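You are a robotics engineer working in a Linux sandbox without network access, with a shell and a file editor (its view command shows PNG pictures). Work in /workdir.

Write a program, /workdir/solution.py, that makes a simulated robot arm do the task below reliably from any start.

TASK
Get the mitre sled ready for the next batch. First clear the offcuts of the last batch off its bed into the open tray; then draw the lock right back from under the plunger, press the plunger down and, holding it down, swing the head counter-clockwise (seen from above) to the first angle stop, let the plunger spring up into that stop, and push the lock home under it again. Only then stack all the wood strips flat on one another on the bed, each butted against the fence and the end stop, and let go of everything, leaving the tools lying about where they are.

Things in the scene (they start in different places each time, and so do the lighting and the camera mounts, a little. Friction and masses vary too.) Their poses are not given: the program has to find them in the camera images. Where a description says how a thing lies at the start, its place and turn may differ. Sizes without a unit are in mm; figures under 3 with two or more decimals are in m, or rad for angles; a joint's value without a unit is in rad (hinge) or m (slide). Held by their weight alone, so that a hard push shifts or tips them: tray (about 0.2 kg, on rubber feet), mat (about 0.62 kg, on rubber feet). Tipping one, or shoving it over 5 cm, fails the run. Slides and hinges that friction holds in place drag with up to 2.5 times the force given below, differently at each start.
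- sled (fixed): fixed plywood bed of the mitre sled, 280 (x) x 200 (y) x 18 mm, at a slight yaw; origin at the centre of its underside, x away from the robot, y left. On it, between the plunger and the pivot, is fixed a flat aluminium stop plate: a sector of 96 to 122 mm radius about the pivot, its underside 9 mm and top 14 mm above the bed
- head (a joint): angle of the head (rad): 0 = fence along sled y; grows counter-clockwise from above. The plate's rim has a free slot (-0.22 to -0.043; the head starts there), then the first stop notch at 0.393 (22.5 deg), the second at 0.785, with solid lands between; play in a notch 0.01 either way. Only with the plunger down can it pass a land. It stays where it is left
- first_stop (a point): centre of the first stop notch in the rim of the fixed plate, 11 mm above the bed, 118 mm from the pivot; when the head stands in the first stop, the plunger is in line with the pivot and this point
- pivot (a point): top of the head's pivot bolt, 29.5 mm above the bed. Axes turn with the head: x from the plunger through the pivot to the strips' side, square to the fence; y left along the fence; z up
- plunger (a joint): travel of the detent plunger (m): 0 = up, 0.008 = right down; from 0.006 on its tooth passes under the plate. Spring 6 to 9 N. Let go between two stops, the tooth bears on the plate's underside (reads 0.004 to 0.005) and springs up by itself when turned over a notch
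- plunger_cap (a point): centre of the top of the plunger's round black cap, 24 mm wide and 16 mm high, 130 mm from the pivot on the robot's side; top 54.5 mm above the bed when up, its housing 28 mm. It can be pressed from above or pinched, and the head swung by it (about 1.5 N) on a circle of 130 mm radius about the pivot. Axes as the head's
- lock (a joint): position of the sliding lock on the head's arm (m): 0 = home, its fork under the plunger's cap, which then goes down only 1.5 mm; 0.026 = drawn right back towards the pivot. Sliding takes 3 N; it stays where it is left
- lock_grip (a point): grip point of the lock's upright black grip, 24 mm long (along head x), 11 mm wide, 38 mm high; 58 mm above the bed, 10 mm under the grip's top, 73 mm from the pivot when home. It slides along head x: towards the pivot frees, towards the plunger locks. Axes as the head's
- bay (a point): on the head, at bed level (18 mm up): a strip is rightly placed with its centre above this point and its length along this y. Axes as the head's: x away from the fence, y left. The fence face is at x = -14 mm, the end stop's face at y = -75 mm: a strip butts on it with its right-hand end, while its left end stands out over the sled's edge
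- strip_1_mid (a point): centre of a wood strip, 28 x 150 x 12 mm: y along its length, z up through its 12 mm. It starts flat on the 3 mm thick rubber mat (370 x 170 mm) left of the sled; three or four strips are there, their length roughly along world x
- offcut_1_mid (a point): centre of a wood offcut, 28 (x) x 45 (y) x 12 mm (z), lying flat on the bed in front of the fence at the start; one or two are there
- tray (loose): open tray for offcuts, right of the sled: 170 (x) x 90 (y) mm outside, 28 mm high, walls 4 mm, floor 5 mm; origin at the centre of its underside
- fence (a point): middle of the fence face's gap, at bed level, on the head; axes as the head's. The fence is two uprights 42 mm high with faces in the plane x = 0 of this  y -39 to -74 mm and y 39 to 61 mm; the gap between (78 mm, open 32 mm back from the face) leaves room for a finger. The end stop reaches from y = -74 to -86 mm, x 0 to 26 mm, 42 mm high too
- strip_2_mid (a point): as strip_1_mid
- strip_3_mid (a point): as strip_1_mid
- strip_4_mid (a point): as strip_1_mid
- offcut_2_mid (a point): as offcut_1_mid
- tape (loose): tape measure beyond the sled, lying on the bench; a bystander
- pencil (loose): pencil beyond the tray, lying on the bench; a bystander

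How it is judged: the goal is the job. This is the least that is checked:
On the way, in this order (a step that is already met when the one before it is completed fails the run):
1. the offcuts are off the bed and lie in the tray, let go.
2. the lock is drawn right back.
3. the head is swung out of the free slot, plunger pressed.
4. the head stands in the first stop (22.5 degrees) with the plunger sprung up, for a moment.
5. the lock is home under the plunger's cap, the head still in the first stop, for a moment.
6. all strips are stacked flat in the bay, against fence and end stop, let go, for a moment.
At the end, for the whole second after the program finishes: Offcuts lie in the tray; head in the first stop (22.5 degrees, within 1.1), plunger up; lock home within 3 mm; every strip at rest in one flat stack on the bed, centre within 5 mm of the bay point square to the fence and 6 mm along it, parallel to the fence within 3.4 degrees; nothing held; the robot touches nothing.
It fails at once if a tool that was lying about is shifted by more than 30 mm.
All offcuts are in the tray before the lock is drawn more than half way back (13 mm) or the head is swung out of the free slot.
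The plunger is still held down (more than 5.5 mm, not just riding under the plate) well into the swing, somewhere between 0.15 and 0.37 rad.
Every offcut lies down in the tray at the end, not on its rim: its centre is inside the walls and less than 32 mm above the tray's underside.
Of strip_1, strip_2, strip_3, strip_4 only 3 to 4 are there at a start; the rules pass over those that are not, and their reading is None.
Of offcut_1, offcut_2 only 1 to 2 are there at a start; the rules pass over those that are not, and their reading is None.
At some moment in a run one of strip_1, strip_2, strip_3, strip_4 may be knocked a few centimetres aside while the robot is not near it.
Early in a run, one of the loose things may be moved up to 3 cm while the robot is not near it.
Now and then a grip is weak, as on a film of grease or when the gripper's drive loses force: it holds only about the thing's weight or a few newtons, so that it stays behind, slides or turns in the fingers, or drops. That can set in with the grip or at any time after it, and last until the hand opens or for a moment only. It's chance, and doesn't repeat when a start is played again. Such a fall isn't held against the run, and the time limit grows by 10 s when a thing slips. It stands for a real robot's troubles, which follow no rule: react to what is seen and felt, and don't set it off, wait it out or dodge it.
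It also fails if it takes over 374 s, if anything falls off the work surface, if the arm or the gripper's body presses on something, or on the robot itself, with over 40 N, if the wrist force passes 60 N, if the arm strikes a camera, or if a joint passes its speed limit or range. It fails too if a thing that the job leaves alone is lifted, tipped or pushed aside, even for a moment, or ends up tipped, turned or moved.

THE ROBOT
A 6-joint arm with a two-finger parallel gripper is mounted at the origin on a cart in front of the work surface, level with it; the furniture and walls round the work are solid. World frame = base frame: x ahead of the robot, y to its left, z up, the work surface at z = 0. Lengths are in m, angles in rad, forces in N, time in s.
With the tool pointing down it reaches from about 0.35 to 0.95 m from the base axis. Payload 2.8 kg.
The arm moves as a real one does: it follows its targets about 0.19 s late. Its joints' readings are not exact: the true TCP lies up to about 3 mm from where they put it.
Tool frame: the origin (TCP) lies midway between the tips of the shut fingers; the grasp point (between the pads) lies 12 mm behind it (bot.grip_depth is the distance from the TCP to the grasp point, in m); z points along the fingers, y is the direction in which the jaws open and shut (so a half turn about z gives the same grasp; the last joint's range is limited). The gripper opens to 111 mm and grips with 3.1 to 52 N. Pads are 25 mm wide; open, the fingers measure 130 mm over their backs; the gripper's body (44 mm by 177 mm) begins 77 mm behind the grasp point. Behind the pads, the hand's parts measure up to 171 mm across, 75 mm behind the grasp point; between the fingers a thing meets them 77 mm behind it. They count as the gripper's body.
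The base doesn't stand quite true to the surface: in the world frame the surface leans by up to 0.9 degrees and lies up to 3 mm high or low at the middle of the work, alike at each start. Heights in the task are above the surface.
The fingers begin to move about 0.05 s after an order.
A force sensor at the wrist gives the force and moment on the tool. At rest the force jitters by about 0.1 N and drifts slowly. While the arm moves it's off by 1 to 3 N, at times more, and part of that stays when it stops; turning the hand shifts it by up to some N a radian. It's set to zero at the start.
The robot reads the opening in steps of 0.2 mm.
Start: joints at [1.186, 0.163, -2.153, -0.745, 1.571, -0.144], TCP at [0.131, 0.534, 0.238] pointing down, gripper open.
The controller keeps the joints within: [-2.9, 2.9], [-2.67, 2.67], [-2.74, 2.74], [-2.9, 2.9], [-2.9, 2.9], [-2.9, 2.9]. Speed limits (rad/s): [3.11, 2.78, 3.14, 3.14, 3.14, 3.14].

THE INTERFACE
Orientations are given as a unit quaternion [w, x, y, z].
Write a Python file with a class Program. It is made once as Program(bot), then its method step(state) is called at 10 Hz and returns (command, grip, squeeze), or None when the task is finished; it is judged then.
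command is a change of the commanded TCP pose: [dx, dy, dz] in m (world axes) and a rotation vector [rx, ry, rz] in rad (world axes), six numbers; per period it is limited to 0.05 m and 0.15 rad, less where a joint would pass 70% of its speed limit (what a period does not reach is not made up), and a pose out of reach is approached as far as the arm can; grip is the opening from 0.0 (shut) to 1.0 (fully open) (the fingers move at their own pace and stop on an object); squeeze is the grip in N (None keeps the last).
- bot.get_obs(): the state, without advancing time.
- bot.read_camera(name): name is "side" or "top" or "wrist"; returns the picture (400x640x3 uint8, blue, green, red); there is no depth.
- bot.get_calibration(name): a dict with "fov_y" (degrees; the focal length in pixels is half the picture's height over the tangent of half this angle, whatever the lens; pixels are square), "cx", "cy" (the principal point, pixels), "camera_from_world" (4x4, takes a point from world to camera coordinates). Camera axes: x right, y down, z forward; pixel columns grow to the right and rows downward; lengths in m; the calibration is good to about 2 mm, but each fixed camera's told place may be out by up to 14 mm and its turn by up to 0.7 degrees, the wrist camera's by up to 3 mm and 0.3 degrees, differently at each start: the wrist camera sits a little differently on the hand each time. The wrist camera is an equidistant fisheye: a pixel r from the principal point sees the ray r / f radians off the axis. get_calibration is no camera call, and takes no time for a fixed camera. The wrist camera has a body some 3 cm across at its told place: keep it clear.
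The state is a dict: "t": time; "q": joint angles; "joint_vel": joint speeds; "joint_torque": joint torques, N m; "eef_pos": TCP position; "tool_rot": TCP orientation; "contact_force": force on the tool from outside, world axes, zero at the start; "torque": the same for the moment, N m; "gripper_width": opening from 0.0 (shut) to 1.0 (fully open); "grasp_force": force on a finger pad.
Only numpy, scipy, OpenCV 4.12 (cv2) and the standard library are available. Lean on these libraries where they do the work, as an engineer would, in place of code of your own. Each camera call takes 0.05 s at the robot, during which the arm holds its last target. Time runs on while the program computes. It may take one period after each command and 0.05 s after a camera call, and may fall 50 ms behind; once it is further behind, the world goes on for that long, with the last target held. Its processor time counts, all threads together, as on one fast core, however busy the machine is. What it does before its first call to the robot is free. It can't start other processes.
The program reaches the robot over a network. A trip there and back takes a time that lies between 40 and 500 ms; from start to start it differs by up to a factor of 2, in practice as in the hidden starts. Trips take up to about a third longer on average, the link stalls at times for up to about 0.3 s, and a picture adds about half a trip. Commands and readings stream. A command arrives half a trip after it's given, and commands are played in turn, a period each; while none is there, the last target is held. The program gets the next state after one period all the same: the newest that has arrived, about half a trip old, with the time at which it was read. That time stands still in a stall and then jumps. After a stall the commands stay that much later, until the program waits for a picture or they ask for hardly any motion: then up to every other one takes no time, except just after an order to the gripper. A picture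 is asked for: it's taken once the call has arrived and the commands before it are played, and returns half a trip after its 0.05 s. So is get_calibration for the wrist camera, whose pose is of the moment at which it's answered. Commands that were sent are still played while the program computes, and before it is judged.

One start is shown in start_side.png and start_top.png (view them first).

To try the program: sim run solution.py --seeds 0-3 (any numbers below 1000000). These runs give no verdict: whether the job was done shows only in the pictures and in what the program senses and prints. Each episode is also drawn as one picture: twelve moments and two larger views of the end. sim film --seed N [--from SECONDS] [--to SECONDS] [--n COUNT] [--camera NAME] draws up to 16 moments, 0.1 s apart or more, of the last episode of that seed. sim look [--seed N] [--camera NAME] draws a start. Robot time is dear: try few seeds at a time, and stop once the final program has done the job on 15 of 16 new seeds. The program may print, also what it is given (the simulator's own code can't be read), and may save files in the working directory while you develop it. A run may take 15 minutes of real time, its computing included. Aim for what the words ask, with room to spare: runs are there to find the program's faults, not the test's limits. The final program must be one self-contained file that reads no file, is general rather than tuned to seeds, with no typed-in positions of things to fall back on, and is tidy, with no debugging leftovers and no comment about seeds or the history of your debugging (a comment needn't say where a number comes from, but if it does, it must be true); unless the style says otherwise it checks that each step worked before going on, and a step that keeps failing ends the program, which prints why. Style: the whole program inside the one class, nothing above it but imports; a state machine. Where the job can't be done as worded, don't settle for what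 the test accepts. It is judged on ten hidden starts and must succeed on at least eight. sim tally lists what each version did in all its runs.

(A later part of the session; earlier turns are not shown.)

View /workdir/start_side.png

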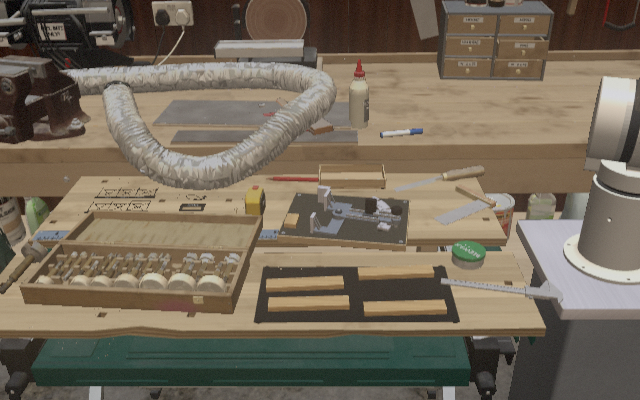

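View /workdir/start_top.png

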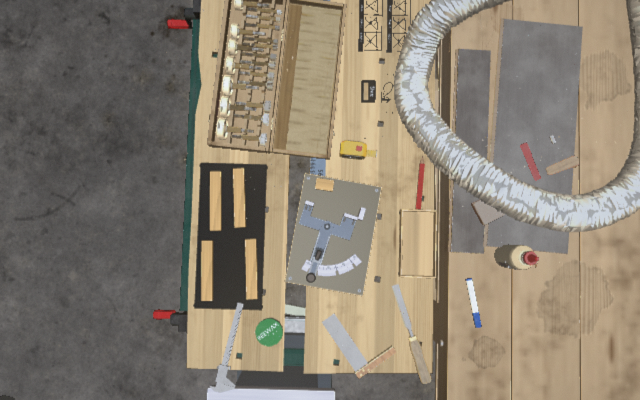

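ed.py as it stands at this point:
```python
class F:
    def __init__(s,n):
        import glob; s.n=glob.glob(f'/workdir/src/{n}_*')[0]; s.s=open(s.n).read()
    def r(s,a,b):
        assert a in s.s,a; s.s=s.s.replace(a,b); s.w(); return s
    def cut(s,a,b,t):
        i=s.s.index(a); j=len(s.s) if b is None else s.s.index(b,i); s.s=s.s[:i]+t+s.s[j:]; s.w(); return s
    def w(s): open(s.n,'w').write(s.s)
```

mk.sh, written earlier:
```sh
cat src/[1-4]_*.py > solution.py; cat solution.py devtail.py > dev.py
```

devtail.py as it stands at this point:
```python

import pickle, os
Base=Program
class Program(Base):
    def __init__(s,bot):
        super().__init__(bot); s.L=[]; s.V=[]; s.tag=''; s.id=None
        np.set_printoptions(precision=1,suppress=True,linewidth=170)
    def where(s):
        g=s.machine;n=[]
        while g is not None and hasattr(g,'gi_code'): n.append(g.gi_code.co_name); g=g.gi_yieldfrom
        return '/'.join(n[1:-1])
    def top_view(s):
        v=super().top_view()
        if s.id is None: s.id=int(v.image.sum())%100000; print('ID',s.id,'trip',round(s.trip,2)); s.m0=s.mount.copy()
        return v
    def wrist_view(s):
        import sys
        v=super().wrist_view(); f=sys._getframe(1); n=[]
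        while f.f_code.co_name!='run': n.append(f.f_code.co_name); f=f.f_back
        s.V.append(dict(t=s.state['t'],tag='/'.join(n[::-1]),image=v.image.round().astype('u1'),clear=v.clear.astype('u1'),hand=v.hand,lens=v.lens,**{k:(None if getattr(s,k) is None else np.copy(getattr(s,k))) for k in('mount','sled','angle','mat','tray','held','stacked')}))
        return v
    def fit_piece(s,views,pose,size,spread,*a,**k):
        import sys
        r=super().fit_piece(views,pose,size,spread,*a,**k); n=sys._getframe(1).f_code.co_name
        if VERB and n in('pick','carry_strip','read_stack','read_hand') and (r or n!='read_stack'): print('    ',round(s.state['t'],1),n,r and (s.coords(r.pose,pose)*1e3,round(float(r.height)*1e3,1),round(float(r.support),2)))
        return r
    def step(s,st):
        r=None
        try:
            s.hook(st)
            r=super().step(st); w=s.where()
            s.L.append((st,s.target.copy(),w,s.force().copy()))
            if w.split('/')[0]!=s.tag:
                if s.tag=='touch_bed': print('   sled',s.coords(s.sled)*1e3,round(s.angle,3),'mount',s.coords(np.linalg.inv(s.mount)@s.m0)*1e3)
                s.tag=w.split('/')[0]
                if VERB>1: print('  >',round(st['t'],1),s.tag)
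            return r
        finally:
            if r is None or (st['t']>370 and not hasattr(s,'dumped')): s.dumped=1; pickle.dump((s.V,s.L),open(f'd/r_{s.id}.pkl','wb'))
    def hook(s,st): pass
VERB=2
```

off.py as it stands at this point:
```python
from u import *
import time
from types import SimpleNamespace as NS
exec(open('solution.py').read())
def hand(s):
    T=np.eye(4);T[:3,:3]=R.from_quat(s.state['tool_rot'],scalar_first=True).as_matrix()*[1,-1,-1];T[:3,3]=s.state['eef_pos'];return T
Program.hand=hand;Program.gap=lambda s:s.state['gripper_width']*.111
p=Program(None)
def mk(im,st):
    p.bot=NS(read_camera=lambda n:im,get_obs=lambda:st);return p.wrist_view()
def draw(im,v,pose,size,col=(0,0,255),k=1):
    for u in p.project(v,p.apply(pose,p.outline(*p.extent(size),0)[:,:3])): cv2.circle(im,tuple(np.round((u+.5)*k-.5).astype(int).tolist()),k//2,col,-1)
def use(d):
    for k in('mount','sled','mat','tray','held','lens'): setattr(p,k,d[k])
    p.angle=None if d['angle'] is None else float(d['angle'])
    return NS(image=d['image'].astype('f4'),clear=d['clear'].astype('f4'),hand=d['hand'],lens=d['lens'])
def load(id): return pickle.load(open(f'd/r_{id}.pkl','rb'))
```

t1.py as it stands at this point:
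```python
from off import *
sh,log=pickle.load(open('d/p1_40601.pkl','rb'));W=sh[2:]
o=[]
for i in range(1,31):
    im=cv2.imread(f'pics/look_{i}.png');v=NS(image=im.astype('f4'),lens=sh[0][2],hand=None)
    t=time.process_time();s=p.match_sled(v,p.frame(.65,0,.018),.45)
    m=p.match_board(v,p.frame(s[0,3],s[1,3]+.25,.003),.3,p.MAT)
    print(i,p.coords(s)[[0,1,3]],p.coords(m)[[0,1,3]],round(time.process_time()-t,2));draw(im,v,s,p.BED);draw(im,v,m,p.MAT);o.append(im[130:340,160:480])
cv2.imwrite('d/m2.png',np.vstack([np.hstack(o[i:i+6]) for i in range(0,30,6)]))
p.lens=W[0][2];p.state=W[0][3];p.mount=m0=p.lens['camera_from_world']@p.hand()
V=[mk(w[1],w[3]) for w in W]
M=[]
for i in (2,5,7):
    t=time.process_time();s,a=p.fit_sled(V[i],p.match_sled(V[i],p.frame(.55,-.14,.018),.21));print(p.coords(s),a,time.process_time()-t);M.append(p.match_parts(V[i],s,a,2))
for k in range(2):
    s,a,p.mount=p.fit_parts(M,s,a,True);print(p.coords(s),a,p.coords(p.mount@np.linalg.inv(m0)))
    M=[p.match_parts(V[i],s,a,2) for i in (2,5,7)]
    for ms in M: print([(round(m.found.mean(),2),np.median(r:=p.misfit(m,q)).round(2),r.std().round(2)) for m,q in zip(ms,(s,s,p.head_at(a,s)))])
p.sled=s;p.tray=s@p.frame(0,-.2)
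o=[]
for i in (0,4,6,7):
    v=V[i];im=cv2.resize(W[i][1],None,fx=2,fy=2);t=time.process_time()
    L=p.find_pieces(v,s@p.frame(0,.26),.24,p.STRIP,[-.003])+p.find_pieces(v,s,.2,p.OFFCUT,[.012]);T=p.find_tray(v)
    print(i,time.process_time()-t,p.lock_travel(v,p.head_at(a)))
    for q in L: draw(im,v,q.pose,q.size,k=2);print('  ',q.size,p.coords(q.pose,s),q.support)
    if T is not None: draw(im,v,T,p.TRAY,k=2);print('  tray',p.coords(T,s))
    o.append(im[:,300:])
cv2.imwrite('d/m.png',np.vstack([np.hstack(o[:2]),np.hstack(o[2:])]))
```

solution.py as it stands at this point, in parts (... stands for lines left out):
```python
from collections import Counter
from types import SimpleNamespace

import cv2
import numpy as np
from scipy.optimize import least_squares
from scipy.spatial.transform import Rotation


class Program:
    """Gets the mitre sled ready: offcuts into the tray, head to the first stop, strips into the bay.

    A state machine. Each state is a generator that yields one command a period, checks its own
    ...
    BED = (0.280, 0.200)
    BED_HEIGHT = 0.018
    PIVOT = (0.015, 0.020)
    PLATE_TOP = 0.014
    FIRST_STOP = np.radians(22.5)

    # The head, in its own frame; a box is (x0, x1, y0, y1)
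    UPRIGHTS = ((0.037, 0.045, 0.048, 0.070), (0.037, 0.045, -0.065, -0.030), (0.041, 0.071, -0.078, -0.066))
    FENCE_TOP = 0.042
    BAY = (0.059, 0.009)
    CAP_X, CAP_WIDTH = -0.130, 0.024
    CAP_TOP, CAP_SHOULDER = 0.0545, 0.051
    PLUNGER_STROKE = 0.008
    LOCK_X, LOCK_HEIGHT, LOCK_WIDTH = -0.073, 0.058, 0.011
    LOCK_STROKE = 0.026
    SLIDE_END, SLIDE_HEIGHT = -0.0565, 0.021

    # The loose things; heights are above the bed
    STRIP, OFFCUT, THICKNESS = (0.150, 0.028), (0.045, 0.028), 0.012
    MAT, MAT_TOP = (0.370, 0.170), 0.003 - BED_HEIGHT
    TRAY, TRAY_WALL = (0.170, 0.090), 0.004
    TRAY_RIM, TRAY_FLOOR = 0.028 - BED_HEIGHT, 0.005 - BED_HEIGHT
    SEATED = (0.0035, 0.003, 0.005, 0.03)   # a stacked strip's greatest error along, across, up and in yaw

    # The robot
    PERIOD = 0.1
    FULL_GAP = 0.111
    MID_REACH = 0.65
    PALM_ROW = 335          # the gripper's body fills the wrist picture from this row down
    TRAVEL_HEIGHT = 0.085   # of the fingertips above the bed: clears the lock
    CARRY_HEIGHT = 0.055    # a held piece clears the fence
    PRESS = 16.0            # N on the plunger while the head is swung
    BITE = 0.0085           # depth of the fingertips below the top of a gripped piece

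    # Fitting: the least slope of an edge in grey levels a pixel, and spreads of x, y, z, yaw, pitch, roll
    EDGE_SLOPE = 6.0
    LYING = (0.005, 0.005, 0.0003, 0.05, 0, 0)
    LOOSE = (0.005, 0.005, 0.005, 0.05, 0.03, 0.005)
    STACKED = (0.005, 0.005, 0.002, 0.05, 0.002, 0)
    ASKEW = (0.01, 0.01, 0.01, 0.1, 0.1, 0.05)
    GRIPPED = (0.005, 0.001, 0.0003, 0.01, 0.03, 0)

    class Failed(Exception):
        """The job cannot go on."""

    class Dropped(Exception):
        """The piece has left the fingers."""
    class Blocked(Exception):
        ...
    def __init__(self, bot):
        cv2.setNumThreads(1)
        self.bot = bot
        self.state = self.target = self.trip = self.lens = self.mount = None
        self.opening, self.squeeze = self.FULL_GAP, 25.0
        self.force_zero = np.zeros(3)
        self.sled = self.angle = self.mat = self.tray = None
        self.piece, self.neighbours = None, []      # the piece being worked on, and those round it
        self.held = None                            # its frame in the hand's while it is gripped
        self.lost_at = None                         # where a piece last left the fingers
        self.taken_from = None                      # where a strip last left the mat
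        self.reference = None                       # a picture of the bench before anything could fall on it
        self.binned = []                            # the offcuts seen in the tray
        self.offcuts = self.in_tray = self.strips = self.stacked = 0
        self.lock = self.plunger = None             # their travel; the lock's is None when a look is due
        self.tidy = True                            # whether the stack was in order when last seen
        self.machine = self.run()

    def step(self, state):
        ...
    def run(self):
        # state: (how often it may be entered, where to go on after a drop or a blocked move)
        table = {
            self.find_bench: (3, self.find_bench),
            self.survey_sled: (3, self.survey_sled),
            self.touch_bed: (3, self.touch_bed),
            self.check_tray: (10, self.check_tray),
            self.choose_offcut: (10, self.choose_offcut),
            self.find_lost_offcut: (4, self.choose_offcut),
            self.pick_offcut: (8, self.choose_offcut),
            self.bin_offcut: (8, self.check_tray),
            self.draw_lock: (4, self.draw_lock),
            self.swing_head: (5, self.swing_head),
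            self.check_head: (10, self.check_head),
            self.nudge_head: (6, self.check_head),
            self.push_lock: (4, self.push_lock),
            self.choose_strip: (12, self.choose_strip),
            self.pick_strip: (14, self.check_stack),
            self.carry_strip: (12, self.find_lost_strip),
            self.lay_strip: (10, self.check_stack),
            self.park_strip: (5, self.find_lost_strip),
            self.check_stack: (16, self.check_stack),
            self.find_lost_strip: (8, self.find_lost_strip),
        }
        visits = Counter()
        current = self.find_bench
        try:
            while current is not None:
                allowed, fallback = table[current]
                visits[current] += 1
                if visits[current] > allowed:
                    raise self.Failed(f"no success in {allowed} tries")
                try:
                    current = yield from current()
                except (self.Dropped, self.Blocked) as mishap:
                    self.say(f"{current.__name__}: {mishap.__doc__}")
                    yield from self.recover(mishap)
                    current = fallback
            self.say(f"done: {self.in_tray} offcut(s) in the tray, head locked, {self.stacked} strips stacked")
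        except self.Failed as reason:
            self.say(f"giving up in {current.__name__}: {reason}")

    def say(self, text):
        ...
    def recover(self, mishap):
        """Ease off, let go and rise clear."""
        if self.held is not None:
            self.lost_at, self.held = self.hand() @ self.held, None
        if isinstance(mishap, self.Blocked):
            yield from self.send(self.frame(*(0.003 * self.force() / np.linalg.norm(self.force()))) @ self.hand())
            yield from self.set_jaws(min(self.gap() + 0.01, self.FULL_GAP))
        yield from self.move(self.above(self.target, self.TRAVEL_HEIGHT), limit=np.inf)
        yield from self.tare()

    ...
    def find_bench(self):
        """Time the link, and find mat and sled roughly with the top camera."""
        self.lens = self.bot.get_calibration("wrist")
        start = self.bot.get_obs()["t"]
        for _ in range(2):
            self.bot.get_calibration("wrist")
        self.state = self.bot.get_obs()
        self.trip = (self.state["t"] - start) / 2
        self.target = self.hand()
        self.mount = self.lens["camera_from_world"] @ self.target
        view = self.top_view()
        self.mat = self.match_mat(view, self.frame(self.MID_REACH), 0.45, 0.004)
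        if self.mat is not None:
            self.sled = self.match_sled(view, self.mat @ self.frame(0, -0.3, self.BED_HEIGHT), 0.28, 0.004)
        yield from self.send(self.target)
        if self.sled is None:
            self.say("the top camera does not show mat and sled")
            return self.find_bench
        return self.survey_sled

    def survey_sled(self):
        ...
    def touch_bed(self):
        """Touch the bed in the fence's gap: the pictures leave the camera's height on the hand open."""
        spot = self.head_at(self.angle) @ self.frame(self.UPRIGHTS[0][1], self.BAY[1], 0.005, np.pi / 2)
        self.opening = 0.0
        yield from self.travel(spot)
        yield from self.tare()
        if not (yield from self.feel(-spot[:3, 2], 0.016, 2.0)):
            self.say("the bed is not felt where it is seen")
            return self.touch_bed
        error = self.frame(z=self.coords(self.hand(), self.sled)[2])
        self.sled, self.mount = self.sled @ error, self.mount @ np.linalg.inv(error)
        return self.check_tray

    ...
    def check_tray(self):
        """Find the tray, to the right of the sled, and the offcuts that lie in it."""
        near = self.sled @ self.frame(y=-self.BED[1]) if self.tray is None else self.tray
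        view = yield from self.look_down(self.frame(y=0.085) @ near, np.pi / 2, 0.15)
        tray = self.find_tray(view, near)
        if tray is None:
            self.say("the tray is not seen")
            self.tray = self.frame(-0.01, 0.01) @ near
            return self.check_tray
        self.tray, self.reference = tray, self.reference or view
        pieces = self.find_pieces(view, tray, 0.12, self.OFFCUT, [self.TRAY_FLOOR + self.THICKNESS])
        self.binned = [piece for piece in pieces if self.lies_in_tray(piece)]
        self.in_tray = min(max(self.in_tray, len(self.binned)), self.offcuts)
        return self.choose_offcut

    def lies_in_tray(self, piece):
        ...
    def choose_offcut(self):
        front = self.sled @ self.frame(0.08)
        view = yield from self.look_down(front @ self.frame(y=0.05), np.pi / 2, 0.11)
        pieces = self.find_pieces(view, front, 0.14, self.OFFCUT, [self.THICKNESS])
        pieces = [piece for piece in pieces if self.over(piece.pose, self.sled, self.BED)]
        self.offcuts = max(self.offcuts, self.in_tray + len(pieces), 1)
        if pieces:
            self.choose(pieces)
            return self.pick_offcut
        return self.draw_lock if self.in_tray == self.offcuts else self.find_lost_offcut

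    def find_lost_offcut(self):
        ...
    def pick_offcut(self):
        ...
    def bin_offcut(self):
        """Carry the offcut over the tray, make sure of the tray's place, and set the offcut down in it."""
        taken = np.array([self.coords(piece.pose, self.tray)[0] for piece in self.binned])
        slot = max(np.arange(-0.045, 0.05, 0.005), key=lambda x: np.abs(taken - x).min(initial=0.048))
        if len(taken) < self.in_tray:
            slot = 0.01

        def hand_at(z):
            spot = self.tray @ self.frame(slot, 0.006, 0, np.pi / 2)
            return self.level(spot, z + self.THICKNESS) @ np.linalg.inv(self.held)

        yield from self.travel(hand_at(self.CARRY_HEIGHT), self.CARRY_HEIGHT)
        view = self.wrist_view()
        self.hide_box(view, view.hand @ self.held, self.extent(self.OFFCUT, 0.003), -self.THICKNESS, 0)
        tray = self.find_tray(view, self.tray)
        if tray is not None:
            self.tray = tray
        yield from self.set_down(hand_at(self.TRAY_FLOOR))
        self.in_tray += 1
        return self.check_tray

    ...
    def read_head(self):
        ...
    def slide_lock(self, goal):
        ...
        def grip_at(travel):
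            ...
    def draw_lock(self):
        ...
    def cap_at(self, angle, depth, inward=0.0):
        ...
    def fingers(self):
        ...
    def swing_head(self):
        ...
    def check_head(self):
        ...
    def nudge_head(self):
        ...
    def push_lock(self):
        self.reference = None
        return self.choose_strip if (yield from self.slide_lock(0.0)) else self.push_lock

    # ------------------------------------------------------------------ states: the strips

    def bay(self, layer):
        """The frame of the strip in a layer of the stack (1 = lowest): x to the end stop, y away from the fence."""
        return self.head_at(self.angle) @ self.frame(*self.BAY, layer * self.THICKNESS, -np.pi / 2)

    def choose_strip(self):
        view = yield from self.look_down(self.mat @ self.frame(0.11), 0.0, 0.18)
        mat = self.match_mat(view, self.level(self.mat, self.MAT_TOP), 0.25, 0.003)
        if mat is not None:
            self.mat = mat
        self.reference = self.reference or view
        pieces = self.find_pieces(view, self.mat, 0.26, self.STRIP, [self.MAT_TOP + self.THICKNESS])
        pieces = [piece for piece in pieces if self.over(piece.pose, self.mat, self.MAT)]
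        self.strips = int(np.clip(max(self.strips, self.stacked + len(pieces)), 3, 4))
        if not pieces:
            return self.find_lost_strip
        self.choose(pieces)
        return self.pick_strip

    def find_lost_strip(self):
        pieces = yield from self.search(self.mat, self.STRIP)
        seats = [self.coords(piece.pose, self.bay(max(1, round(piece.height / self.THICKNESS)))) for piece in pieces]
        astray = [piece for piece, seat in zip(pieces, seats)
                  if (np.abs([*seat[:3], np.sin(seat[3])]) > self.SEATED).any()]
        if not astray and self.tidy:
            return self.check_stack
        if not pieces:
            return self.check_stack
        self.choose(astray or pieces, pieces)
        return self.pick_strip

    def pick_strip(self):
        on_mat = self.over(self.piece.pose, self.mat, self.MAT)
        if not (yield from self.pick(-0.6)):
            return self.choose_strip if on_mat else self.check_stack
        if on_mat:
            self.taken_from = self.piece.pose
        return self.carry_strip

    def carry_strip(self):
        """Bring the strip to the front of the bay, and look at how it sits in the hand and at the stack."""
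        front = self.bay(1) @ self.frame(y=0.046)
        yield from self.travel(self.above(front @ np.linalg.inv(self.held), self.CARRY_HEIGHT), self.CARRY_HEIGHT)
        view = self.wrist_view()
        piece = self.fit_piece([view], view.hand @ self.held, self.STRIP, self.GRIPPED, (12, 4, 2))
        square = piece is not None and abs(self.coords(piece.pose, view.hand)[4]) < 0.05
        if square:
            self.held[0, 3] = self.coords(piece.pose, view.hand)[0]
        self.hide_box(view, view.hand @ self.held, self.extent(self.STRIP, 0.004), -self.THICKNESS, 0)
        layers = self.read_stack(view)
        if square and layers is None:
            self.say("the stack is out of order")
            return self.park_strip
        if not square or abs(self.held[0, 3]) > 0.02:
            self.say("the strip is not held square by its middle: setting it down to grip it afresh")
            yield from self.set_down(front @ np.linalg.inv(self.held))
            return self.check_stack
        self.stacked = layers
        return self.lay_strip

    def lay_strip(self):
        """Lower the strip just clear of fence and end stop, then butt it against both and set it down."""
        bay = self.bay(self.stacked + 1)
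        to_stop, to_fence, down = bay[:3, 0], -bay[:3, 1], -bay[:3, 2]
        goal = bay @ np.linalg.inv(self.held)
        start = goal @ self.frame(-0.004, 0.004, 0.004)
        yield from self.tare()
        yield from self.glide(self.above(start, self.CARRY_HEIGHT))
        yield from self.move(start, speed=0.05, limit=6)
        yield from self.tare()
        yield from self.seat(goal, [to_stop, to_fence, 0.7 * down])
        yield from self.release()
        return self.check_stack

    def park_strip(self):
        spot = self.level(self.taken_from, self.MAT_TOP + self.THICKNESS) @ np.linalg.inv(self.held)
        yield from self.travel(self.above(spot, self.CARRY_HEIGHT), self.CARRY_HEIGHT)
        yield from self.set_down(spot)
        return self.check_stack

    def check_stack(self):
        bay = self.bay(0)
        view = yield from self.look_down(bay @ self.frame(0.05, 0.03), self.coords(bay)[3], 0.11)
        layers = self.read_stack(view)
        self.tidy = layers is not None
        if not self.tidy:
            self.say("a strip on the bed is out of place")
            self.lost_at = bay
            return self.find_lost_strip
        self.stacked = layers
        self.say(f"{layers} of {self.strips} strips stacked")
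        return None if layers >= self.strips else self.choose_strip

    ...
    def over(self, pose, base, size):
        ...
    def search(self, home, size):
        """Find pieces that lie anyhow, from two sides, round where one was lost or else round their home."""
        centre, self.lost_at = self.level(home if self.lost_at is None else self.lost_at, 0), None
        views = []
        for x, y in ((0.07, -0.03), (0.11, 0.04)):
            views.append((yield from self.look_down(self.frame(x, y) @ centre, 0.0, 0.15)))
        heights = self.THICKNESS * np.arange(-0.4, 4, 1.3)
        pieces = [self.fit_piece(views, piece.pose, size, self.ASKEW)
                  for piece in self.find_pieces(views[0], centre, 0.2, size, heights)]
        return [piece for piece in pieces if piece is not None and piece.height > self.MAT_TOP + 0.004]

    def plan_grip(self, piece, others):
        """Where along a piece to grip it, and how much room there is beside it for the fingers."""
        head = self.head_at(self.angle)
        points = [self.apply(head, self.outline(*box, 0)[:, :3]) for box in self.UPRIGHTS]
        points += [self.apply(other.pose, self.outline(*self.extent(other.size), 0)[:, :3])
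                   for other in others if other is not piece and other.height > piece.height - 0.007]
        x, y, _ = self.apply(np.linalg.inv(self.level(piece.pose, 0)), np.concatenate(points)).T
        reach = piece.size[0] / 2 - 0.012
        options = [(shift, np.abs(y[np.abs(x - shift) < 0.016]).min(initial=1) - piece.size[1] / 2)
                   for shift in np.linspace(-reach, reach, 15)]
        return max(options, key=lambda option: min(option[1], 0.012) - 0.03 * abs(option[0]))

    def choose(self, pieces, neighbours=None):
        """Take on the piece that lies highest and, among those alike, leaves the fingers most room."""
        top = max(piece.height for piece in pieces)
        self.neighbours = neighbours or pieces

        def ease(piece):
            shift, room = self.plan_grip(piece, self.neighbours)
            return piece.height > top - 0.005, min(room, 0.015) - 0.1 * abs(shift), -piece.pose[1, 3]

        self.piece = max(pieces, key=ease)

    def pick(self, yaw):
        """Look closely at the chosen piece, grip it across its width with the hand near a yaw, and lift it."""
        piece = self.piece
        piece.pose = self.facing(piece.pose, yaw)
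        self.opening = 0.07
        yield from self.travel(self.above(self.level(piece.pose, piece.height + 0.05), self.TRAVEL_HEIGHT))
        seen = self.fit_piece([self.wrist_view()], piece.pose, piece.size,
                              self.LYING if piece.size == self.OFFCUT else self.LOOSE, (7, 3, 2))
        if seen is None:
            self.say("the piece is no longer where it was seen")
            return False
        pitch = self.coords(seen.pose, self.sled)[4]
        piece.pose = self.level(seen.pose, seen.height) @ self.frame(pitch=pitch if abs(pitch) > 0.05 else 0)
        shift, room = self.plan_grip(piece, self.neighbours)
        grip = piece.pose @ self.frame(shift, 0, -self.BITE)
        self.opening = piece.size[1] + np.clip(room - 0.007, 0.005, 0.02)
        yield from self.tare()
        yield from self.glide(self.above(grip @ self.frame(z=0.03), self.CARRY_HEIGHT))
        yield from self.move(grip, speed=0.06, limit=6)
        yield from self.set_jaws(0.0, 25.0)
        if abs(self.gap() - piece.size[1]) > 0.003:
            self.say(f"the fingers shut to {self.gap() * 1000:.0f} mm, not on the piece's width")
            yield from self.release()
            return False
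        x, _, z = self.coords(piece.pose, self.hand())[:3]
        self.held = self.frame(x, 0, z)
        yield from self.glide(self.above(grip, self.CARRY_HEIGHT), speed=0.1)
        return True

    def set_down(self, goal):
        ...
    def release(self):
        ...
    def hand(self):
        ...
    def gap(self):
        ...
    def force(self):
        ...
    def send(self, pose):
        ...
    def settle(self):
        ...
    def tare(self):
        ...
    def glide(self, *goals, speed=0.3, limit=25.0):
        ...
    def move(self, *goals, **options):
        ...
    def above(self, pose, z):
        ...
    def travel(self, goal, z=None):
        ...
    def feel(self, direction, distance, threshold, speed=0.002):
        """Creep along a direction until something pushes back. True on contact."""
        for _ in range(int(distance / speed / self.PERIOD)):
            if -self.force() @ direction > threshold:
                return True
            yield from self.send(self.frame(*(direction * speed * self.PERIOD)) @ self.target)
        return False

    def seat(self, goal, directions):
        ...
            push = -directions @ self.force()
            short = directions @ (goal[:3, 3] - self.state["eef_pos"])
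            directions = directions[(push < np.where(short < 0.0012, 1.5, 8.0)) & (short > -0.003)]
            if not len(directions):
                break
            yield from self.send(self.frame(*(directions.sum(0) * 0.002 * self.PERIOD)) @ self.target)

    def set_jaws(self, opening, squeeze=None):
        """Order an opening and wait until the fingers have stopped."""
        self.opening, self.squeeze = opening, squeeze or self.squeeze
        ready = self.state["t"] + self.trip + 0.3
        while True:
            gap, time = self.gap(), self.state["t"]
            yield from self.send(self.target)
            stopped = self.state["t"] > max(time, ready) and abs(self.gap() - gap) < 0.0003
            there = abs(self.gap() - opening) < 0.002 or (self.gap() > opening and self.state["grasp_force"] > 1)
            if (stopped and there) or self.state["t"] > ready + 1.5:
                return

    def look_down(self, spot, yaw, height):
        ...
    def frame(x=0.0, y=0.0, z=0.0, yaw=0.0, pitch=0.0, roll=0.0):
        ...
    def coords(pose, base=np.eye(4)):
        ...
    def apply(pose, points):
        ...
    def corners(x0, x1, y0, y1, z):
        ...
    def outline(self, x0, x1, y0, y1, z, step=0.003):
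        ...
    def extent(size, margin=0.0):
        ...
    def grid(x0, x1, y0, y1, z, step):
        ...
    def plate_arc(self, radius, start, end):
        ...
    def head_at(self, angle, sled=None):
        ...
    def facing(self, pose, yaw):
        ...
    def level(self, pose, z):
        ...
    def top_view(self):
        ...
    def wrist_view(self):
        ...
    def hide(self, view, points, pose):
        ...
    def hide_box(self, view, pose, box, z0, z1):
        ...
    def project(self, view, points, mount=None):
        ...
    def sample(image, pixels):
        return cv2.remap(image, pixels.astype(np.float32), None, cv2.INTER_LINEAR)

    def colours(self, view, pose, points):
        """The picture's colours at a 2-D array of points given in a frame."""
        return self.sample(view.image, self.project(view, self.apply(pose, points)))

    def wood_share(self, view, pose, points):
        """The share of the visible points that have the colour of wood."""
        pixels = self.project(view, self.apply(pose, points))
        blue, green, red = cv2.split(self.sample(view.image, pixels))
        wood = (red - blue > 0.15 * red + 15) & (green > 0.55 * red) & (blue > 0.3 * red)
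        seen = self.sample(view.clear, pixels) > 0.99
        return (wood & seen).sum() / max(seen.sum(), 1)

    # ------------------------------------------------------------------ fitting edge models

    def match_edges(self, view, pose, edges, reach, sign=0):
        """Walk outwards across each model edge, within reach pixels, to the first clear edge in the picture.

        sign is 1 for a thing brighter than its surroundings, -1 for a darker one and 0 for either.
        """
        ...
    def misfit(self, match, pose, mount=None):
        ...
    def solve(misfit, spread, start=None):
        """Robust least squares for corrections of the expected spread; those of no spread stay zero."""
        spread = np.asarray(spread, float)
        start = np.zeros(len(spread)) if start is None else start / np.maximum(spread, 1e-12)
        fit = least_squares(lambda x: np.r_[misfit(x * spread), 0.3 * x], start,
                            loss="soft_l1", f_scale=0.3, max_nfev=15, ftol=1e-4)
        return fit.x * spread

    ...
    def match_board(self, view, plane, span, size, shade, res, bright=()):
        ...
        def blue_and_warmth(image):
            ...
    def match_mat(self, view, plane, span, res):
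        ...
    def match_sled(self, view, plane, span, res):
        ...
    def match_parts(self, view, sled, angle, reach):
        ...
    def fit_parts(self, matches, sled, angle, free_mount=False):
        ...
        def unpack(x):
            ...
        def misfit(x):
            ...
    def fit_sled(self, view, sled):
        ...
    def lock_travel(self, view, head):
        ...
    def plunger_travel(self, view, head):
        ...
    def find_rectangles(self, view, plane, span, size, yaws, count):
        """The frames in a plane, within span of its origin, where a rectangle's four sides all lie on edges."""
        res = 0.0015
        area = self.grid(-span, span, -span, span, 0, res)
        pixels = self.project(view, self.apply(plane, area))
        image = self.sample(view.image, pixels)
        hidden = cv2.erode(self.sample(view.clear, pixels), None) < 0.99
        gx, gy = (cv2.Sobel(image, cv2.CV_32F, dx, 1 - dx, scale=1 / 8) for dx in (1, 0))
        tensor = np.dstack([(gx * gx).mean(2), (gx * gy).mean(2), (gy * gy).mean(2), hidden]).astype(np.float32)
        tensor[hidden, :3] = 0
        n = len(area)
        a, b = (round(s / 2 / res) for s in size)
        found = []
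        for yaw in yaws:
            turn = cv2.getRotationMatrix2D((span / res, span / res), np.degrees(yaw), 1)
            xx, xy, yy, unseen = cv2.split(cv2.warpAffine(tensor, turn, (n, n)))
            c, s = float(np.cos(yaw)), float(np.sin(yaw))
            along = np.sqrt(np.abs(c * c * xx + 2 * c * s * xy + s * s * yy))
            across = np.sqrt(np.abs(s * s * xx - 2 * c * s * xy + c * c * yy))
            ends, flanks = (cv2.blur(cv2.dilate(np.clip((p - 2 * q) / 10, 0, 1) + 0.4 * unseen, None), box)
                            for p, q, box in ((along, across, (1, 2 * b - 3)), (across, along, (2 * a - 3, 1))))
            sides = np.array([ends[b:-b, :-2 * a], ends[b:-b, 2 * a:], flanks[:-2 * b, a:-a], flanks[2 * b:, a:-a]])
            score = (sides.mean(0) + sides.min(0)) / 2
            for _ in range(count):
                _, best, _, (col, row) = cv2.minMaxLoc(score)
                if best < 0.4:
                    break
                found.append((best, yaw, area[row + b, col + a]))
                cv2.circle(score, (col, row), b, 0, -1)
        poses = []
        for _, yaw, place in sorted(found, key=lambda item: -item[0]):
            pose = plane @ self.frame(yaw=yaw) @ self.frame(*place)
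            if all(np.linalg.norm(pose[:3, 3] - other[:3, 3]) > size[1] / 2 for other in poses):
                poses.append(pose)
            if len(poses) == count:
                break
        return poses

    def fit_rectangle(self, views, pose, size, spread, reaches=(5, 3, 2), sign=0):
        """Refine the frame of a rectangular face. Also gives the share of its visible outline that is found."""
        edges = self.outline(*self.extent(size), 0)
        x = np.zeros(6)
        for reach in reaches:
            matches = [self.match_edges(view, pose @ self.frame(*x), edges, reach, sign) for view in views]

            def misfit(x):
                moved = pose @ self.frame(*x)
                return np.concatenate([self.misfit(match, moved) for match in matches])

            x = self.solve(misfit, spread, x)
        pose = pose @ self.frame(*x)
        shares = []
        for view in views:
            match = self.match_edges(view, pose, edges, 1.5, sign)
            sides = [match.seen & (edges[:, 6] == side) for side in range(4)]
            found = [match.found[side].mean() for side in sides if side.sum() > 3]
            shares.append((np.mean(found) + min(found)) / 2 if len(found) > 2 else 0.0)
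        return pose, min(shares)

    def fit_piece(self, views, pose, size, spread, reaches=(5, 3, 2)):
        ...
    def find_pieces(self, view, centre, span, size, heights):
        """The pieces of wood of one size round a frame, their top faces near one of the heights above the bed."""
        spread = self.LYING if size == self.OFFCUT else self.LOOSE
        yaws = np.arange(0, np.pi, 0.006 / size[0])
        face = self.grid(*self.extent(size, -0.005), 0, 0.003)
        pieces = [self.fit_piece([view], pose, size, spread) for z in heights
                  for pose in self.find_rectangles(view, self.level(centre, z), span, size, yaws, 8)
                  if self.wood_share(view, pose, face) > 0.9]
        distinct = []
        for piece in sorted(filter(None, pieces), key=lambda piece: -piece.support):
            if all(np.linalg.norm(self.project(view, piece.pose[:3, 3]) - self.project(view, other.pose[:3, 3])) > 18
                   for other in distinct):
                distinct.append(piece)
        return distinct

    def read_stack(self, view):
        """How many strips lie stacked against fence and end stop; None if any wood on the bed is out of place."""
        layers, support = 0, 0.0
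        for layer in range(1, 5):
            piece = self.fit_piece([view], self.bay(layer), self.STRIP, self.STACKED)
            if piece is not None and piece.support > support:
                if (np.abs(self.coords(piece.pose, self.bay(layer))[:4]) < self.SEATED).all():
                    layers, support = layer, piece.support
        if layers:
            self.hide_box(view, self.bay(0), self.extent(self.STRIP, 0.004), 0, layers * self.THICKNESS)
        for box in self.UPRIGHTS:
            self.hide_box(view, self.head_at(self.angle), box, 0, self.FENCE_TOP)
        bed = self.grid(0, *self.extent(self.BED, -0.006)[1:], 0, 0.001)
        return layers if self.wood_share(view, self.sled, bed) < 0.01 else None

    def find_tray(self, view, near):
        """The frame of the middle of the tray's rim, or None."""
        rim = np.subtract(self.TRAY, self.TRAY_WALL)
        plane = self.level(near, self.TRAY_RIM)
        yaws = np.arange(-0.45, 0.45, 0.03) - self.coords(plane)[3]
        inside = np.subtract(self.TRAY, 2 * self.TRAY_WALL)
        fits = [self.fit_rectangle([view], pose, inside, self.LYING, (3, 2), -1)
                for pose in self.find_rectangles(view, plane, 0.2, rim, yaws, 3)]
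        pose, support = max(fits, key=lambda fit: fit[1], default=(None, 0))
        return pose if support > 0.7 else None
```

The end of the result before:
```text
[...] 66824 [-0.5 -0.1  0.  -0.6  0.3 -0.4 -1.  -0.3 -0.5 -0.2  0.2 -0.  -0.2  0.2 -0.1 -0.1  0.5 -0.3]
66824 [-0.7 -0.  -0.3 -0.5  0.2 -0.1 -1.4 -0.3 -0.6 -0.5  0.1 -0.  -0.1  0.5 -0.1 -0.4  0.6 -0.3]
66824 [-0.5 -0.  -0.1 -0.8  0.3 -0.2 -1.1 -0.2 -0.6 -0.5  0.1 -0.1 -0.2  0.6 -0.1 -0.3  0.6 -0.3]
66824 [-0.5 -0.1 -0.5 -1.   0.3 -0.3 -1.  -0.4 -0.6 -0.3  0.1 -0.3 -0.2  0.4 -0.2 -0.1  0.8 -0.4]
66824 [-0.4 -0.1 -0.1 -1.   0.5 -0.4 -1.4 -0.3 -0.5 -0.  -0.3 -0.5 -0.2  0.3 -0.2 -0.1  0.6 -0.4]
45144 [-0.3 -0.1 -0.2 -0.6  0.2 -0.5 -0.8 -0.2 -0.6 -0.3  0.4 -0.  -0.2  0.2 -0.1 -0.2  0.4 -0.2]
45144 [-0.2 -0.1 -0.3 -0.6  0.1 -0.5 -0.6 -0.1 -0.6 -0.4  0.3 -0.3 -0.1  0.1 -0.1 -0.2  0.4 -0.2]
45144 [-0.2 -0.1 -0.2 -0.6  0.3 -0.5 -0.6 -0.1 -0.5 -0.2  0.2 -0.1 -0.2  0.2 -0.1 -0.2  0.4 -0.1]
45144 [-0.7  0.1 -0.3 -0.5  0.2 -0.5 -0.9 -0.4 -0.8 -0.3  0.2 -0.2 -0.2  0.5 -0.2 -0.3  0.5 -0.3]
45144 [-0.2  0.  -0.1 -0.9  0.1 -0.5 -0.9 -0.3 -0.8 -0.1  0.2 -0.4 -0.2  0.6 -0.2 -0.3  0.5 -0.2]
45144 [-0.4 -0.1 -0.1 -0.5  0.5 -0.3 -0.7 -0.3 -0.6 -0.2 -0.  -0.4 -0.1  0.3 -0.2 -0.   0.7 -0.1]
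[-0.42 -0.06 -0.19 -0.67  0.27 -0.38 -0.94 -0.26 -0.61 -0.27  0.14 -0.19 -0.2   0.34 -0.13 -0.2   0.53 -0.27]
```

```bash
cd /workdir; python3 - <<'E'
from ed import F
h=F(1)
h.cut("    UPRIGHTS =","    FENCE_TOP",'''    UPRIGHTS = ((0.0373, 0.045, 0.0483, 0.070),         # fence, left
                (0.0373, 0.045, -0.065, -0.0305),       # fence, right
                (0.041, 0.071, -0.0775, -0.066))        # end stop
''').r("BAY = (0.059, 0.009)","BAY = (0.059, 0.010)")
h.cut("    LYING =","    ASKEW",'''    LYING = (0.005, 0.005, 0.001, 0.05, 0, 0)
''').r("GRIPPED = (0.005, 0.001, 0.0003, 0.01, 0.03, 0)","GRIPPED = (0.005, 0.001, 0.0005, 0.01, 0.05, 0)").r("SEATED = (0.0035, 0.003,","SEATED = (0.004, 0.0032,")
v=F(4)
v.cut("        fit = least_squares(","        return fit.x",'''
        def residuals(x):
            pixels = misfit(x * spread)
            return np.r_[pixels / (1 + (pixels / 0.5) ** 2) ** 0.3, 0.3 * x]

        fit = least_squares(residuals, start, max_nfev=15, ftol=1e-4)
''')
v.cut("    def wood_share","    # ------------------------------------------------------------------ fitting",'''    def is_wood(self, view, pixels):
        blue, green, red = cv2.split(self.sample(view.image, pixels))
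        return (red - blue > 0.15 * red + 15) & (green > 0.55 * red) & (blue > 0.25 * red)

    def wood_share(self, view, pose, points):
        """The share of the visible points that have the colour of wood."""
        pixels = self.project(view, self.apply(pose, points))
        seen = self.sample(view.clear, pixels) > 0.99
        return (self.is_wood(view, pixels) & seen).sum() / max(seen.sum(), 1)

''')
v.r("score = (sides.mean(0) + sides.min(0)) / 2","score = 0.75 * sides.mean(0) + 0.25 * sides.min(0)")
v.cut("    def fit_rectangle","    def read_stack",'''    def fit_rectangle(self, views, pose, size, spread, reaches, sign=0):
        """Refine the frame of a rectangular face; a seventh unknown takes up its blooming in the picture."""
        edges = self.outline(*self.extent(size), 0)
        x = np.zeros(7)
        for reach in reaches:
            matches = [self.match_edges(view, pose @ self.frame(*x[:6]), edges, reach, sign) for view in views]

            def misfit(x):
                moved = pose @ self.frame(*x[:6])
                return np.concatenate([self.misfit(match, moved) for match in matches]) + x[6]

            x = self.solve(misfit, (*spread, 0.3), x)
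        return pose @ self.frame(*x[:6])

    def support(self, view, pose, size, sign=0):
        """How well the picture bears out a rectangle, from 0 to 1. Against wood, a missing edge is half excused."""
        edges = self.outline(*self.extent(size), 0)
        match = self.match_edges(view, pose, edges, 1.5, sign)
        outside = edges[:, :3] + 0.003 * np.cross(edges[:, 3:6], (0, 0, 1))
        credit = np.maximum(match.found, 0.57 * self.is_wood(view, self.project(view, self.apply(pose, [outside])))[0])
        sides = [match.seen & (edges[:, 6] == side) for side in range(4)]
        if sum(side.sum() > 3 for side in sides) < 3:
            return 0.0
        shares = [credit[side].mean() if side.sum() > 3 else 0.85 for side in sides]
        return (np.mean(shares) + min(shares)) / 2

    def fit_piece(self, views, pose, size, spread, reach=5):
        """The top face of a piece of wood within reach pixels of the given frame, or None if there is none."""
        face = self.grid(*self.extent(size, -0.003), 0, 0.002)
        best = None
        for reaches in ((2.5, 2), (reach, 3, 2)):
            fit = self.fit_rectangle(views, pose, size, spread, reaches)
            support = min(self.support(view, fit, size) for view in views)
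            wooden = min(self.wood_share(view, fit, face) for view in views) > 0.9
            if wooden and support > (best.support if best else 0.7):
                best = SimpleNamespace(pose=fit, size=size, support=support, height=self.coords(fit, self.sled)[2])
                if support > 0.97:
                    break
        return best

    def find_pieces(self, views, centre, span, size, heights, spread):
        """The pieces of wood of one size round a frame, their top faces near one of the heights above the bed."""
        yaws = np.arange(0, np.pi, 0.006 / size[0])
        face = self.grid(*self.extent(size, -0.005), 0, 0.003)
        pieces = [self.fit_piece(views, pose, size, spread) for z in heights
                  for pose in self.find_rectangles(views[0], self.level(centre, z), span, size, yaws, 12)
                  if self.wood_share(views[0], pose, face) > 0.9]
        distinct = []
        for piece in sorted(filter(None, pieces), key=lambda piece: -piece.support):
            offsets = [self.coords(piece.pose, other.pose) for other in distinct]
            if not any(abs(x) < 0.8 * size[0] and abs(y) < 0.7 * size[1] and abs(np.sin(yaw)) < 0.05 / size[0]
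                       for x, y, _, yaw, *_ in offsets):
                distinct.append(piece)
        return distinct

    def count_strips(self, view):
        """How many strips the bright share of the mat amounts to."""
        size = np.subtract(self.MAT, 0.012)
        red = self.colours(view, self.mat, self.grid(*self.extent(size), 0, 0.001))[..., 2]
        share = (red > np.percentile(red, (30, 90)).mean()).mean()
        return share * np.prod(size) / np.prod(self.STRIP)

''')
v.r("self.STACKED","self.LYING")
v.cut("        fits = [self.fit_rectangle",None,'''        fits = [self.fit_rectangle([view], pose, inside, self.LYING, (3, 2), -1)
                for pose in self.find_rectangles(view, plane, 0.2, rim, yaws, 3)]
        support = [self.support(view, pose, inside, -1) for pose in fits]
        return fits[np.argmax(support)] if max(support, default=0) > 0.77 else None
''')
m=F(3)
m.cut("    def seat","    def set_jaws",'''    def lower(self, goal, caution):
        """Come down on the goal from carrying height, creeping for the last stretch. False if stopped on the way."""
        start = goal @ self.frame(z=caution)
        yield from self.tare()
        yield from self.glide(self.above(goal @ self.frame(z=caution + 0.01), self.CARRY_HEIGHT))
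        yield from self.glide(start, speed=0.06, limit=6)
        if (yield from self.feel(-goal[:3, 2], caution, 3.0, 0.004)):
            return False
        yield from self.settle()
        return True

    def seat(self, goal, *directions):
        """Creep along the directions, each until it is felt to bear near the goal or the hand is well past it."""
        directions = np.array(directions)
        for _ in range(45):
            push = -directions @ self.force()
            short = directions @ (goal[:3, 3] - self.state["eef_pos"])
            directions = directions[(push < np.where(short < 0.002, 1.5, 5.0)) & (short > -0.003)]
            if not len(directions):
                break
            yield from self.send(self.frame(*(directions.sum(0) * 0.002 * self.PERIOD)) @ self.target)

''').r("range(int(distance / speed / self.PERIOD))","range(round(distance / speed / self.PERIOD))")
s=F(2)
s.r('''        self.taken_from = None                      # where a strip last left the mat
        self.reference = None                       # a picture of the bench before anything could fall on it
        self.binned = []                            # the offcuts seen in the tray
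''','''        self.binned, self.stock = [], []            # the offcuts seen in the tray, the strips seen on the mat
        self.vain_searches = 0
''').r("self.tray, self.reference = tray, self.reference or view","self.tray = tray").r("        self.reference = None\n","")
s.r("self.find_pieces(view, tray, 0.12, self.OFFCUT, [self.TRAY_FLOOR + self.THICKNESS])","self.find_pieces([view], tray, 0.12, self.OFFCUT, [self.TRAY_FLOOR + self.THICKNESS], self.LYING)")
s.r("self.find_pieces(view, front, 0.14, self.OFFCUT, [self.THICKNESS])","self.find_pieces([view], front, 0.14, self.OFFCUT, [self.THICKNESS], self.LYING)")
s.r('''            return self.find_bench
        return self.survey_sled''','''            return self.find_bench
        self.strips = 3 if self.count_strips(view) < 3.6 else 4
        return self.survey_sled''').r("and find mat and sled roughly with the top camera.","find mat and sled roughly with the top camera, and count the strips.")
s.r("            self.pick_strip: (","            self.part_strips: (4, self.check_stack),\n            self.pick_strip: (").r("self.find_lost_strip: (8,","self.find_lost_strip: (10,")
s.cut("    def choose_strip","    def carry_strip",'''    def choose_strip(self):
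        view = yield from self.look_down(self.mat @ self.frame(0.09, 0.035), 0.0, 0.23)
        mat = self.match_mat(view, self.level(self.mat, self.MAT_TOP), 0.25, 0.003)
        if mat is not None:
            self.mat = mat
        pieces = self.find_pieces([view], self.mat, 0.28, self.STRIP, [self.MAT_TOP + self.THICKNESS], self.LYING)
        self.stock = [piece for piece in pieces if self.over(piece.pose, self.mat, self.MAT)]
        self.strips = min(max(self.strips, self.stacked + len(self.stock)), 4)
        if not self.stock:
            return self.find_lost_strip
        return self.pick_strip if self.choose(self.stock) else self.part_strips

    def find_lost_strip(self):
        pieces = yield from self.search(self.sled if self.vain_searches == 1 else self.mat, self.STRIP)
        seats = [self.coords(piece.pose, self.bay(max(1, round(piece.height / self.THICKNESS)))) for piece in pieces]
        astray = [piece for piece, seat in zip(pieces, seats)
                  if (np.abs([*seat[:3], np.sin(seat[3])]) > self.SEATED).any()]
        if not self.tidy:
            astray = [piece for piece in astray if self.over(piece.pose, self.sled, np.add(self.BED, 0.1))]
        if not astray and not self.tidy and self.vain_searches:
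            astray = [piece for piece in pieces if self.over(piece.pose, self.sled, self.BED)]
        if astray:
            self.vain_searches = 0
            return self.pick_strip if self.choose(astray, pieces) else self.part_strips
        self.vain_searches += 1
        if self.vain_searches == 3:
            raise self.Failed(f"{self.stacked} of {self.strips} strips are stacked, and no other is to be found")
        return self.check_stack

    def part_strips(self):
        """No finger fits beside the chosen strip: push it out lengthwise, from its end nearer the mat's middle."""
        outward = self.piece.pose[:2, 3] - self.mat[:2, 3]
        strip = self.facing(self.level(self.piece.pose, self.piece.height), np.arctan2(outward[1], outward[0]))
        for other in self.neighbours:
            x, y, z = self.coords(other.pose, strip)[:3]
            if self.over(strip, self.mat, self.MAT) and 0.002 < x < 0.03 and abs(y) < 0.04 and abs(z) < 0.006:
                strip = self.facing(self.level(other.pose, other.height), self.coords(strip)[3])
                break
        self.say("a strip lies too close to another: pushing it out")
        start = strip @ self.frame(-self.STRIP[0] / 2 - 0.019, 0, -0.006)
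        self.opening = 0.004
        yield from self.travel(self.above(start, self.CARRY_HEIGHT))
        if (yield from self.lower(start, 0.010)):
            yield from self.feel(strip[:3, 0], 0.03, 5.0, 0.01)
            yield from self.glide(self.target @ self.frame(-0.008))
        return self.choose_strip if self.tidy else self.check_stack

    def pick_strip(self):
        if not (yield from self.pick(-0.6)):
            return self.choose_strip if self.tidy else self.check_stack
        self.stock = [piece for piece in self.stock if piece is not self.piece]
        return self.carry_strip if abs(self.held[0, 3]) < 0.02 else self.park_strip

''')
s.r("self.GRIPPED, (12, 4, 2))","self.GRIPPED, 12)").r("abs(self.held[0, 3]) > 0.02:","abs(self.held[0, 3]) > 0.022:")
s.r('''            self.say("the stack is out of order")
''','''            self.say("the stack is out of order")
            self.tidy = False
''')
s.cut("        start = goal @ self.frame(-0.004","    def check_stack",'''        if (yield from self.lower(goal @ self.frame(-0.0035, 0.003, 0.003), 0.002)):
            yield from self.tare()
            yield from self.seat(goal, to_fence)
            self.squeeze = 8.0
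            yield from self.seat(goal, to_stop, down)
        yield from self.release()
        return self.check_stack

    def park_strip(self):
        """Set the held strip down where the mat is clearest."""
        edge = self.outline(*self.extent(self.STRIP), 0, 0.01)[:, :3]

        def clearance(spot):
            return min((cdist(self.apply(spot, edge), self.apply(other.pose, edge)).min() for other in self.stock),
                       default=0)

        spot = max((self.mat @ self.frame(x, y, self.THICKNESS) for x in (0, 0.08, -0.06) for y in (0, -0.05, 0.04)),
                   key=clearance) @ np.linalg.inv(self.held)
        yield from self.travel(self.above(spot, self.CARRY_HEIGHT), self.CARRY_HEIGHT)
        yield from self.set_down(spot)
        return self.choose_strip if self.tidy else self.check_stack

''')
s.r("bay @ self.frame(0.05, 0.03)","bay @ self.frame(0.05, 0.01)")
s.cut("        for x, y in ((0.07, -0.03)","    def plan_grip",'''        for x, y in ((0.09, 0.04), (0.04, -0.03)):
            views.append((yield from self.look_down(self.frame(x, y) @ centre, 0.0, 0.19)))
        heights = self.THICKNESS * np.arange(-0.4, 4, 1.3)
        pieces = self.find_pieces(views, centre, 0.25, size, heights, self.ASKEW)
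        return [piece for piece in pieces if piece.height > self.MAT_TOP + 0.006]

''')
s.r("reach = piece.size[0] / 2 - 0.012","reach = piece.size[0] / 2 - 0.005").r("np.linspace(-reach, reach, 15)","np.linspace(-reach, reach, 25)")
s.r('''"""Take on the piece that lies highest and, among those alike, leaves the fingers most room."""''','''"""Take on the highest piece or, among those alike, the easiest. False if it leaves the fingers no room."""''').r("top - 0.005, min(room, 0.015)","top - 0.007, room > self.FINGER_ROOM, min(room, 0.015)")
s.r('''        self.piece = max(pieces, key=ease)
''','''        self.piece = max(pieces, key=ease)
        return self.plan_grip(self.piece, self.neighbours)[1] > self.FINGER_ROOM
''')
h.r("    BITE =","    FINGER_ROOM = 0.009     # the least gap beside a piece that a fingertip goes into\n    BITE =")
s.cut("        seen = self.fit_piece([self.wrist_view()]","        if seen is None","        seen = self.fit_piece([self.wrist_view()], piece.pose, piece.size, self.LYING, 7)\n")
s.cut("        yield from self.tare()\n        yield from self.glide(self.above(grip @","        yield from self.set_jaws(0.0, 25.0)",'''        free = yield from self.lower(grip, self.BITE + 0.002)
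        if not free and self.coords(self.hand(), grip)[2] > self.BITE - 0.004:
            raise self.Blocked
''')
s.cut("        yield from self.tare()\n        yield from self.glide(self.above(goal, self","        yield from self.release()\n\n    def release",'''        if (yield from self.lower(goal @ self.frame(z=0.001), 0.005)):
            yield from self.seat(goal, -goal[:3, 2])
''')
h.r("from scipy.spatial.transform","from scipy.spatial.distance import cdist\nfrom scipy.spatial.transform")
d=open('devtail.py').read()
d=d.replace("s.m0=s.mount.copy()","s.m0=s.mount.copy(); s.f=open(f'd/r_{s.id}.pkl','wb')")
d=d.replace("image=v.image.round().astype('u1'),clear=v.clear.astype('u1')","image=cv2.imencode('.png',v.image.round().astype('u1'))[1],clear=cv2.imencode('.png',v.clear.astype('u1'))[1]")
d=d[:d.index("            if r is None or")]+'''            if s.id is not None: pickle.dump((s.V,s.L),s.f); s.f.flush(); s.V=[]; s.L=[]
    def count_strips(s,v):
        r=super().count_strips(v); print('   count',round(r,2)); return r
    def hook(s,st): pass
VERB=2
'''
d=d.replace("(r or n!='read_stack')","(n!='read_stack' or r and abs(s.coords(r.pose,pose)[2])<.006)")
open('devtail.py','w').write(d)
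o=open('off.py').read()
o=o[:o.index('def load')]+'''def load(id):
    f=open(f'd/r_{id}.pkl','rb');V=[];L=[]
    while 1:
        try: v,l=pickle.load(f);V+=v;L+=l
        except Exception: break
    for v in V:
        if v['image'].ndim<3: v['image']=cv2.imdecode(v['image'],1);v['clear']=cv2.imdecode(v['clear'],0)
    return V,L
'''
open('off.py','w').write(o)
E
sed -i "s/^V,L=pickle.*/V,L=load(sys.argv[1])/" lg.py sv.py; sh mk.sh; cat > t1.py <<'E'
from off import *
sh,log=pickle.load(open('d/p1_40601.pkl','rb'))
for i in range(1,31):
    im=cv2.imread(f'pics/look_{i}.png');v=NS(image=im.astype('f4'),lens=sh[0][2],hand=None)
    p.mat=p.match_mat(v,p.frame(.65),.45,.004);s=p.match_sled(v,p.mat@p.frame(0,-.3,.018),.28,.004)
    print(i,p.coords(s)[[0,1,3]].round(2),round(p.count_strips(v),2),end='; ')
print()
V,L=load(45144)
for d in V:
    v=use(d)
    if 'choose_strip' in d['tag']:
        t=time.process_time();P=p.find_pieces([v],p.mat,.28,p.STRIP,[-.003],p.LYING);print(d['t'],time.process_time()-t,[((p.coords(q.pose,p.sled)[:3]*1e3).round(1),round(float(q.support),2)) for q in P])
    if 'pick_strip' in d['tag']:
        q=min(P,key=lambda q:np.linalg.norm(q.pose[:2,3]-v.hand[:2,3]));q=p.fit_piece([v],q.pose,p.STRIP,p.LYING,7);print('  ',q.height,q.support)
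E
python3 t1.py
```

```text
1 [ 0.59 -0.12  0.03] 3.25; 2 [ 0.56 -0.14 -0.18] 3.13; 3 [ 0.56 -0.16  0.15] 3.16; 4 [ 0.55 -0.13 -0.15] 4.26; 5 [ 0.56 -0.11  0.03] 3.1; 6 [ 0.58 -0.13 -0.06] 4.64; 7 [ 0.56 -0.09  0.03] 4.6; 8 [ 0.56 -0.11  0.12] 4.21; 9 [ 0.57 -0.16  0.15] 3.1; 10 [ 0.58 -0.12 -0.12] 4.55; 11 [ 0.54 -0.14 -0.15] 3.23; 12 [ 0.56 -0.1  -0.03] 3.11; 13 [ 0.59 -0.16 -0.18] 4.61; 14 [ 0.55 -0.14  0.18] 3.25; 15 [ 0.56 -0.12 -0.15] 3.19; 16 [ 0.57 -0.14 -0.06] 4.14; 17 [ 0.56 -0.12  0.12] 4.57; 18 [ 0.55 -0.13  0.09] 3.07; 19 [ 0.56 -0.15  0.03] 3.05; 20 [ 0.56 -0.11  0.09] 4.25; 21 [ 0.55 -0.11 -0.18] 3.08; 22 [ 0.54 -0.12  0.09] 4.06; 23 [ 0.57 -0.1  -0.18] 3.15; 24 [ 0.57 -0.16 -0.09] 3.2; 25 [ 0.57 -0.09 -0.18] 3.14; 26 [ 0.56 -0.14  0.3 ] 4.69; 27 [ 0.56 -0.1   0.15] 4.15; 28 [ 0.55 -0.13  0.24] 4.27; 29 [ 0.55 -0.14  0.12] 3.16; 30 [ 0.57 -0.14  0.03] 3.11; 
119.3417 0.5138162580000003 [(array([-82.5, 221.4,  -3.2]), 1.0), (array([102.8, 218.2,  -0.8]), 1.0), (array([107. , 295.7,   0.7]), 1.0), (array([-143. ,  342.9,   -2.9]), 0.91), (array([203. , 191.4,  -6.1]), 0.84), (array([224.1,  71.3,  -4.3]), 0.81)]
   -0.00045693328680412615 1.0
144.0833 0.5222843140000002 [(array([103. , 218.1,  -0.9]), 1.0), (array([107.1, 295.7,   0.4]), 1.0), (array([-148.8,  344.1,   -2.8]), 0.91), (array([203.1, 191.2,  -5.9]), 0.85), (array([232.3,  85.7,  -5.6]), 0.84)]
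   0.0007261467440077242 1.0
168.475 0.5549054120000001 [(array([107. , 295.7,   0.4]), 1.0), (array([-148.8,  344.4,   -2.9]), 0.9), (array([203.2, 191. ,  -6.9]), 0.84), (array([231.9,  86. ,  -5.3]), 0.82)]
   0.00195882244835792 1.0
191.1917 0.497927004000001 [(array([-148.9,  343.9,   -2.9]), 0.9), (array([203.1, 191.1,  -6.5]), 0.82), (array([231.7,  83.4,  -6.5]), 0.81)]
   -0.00044997272579037136 0.9701388888888889
```

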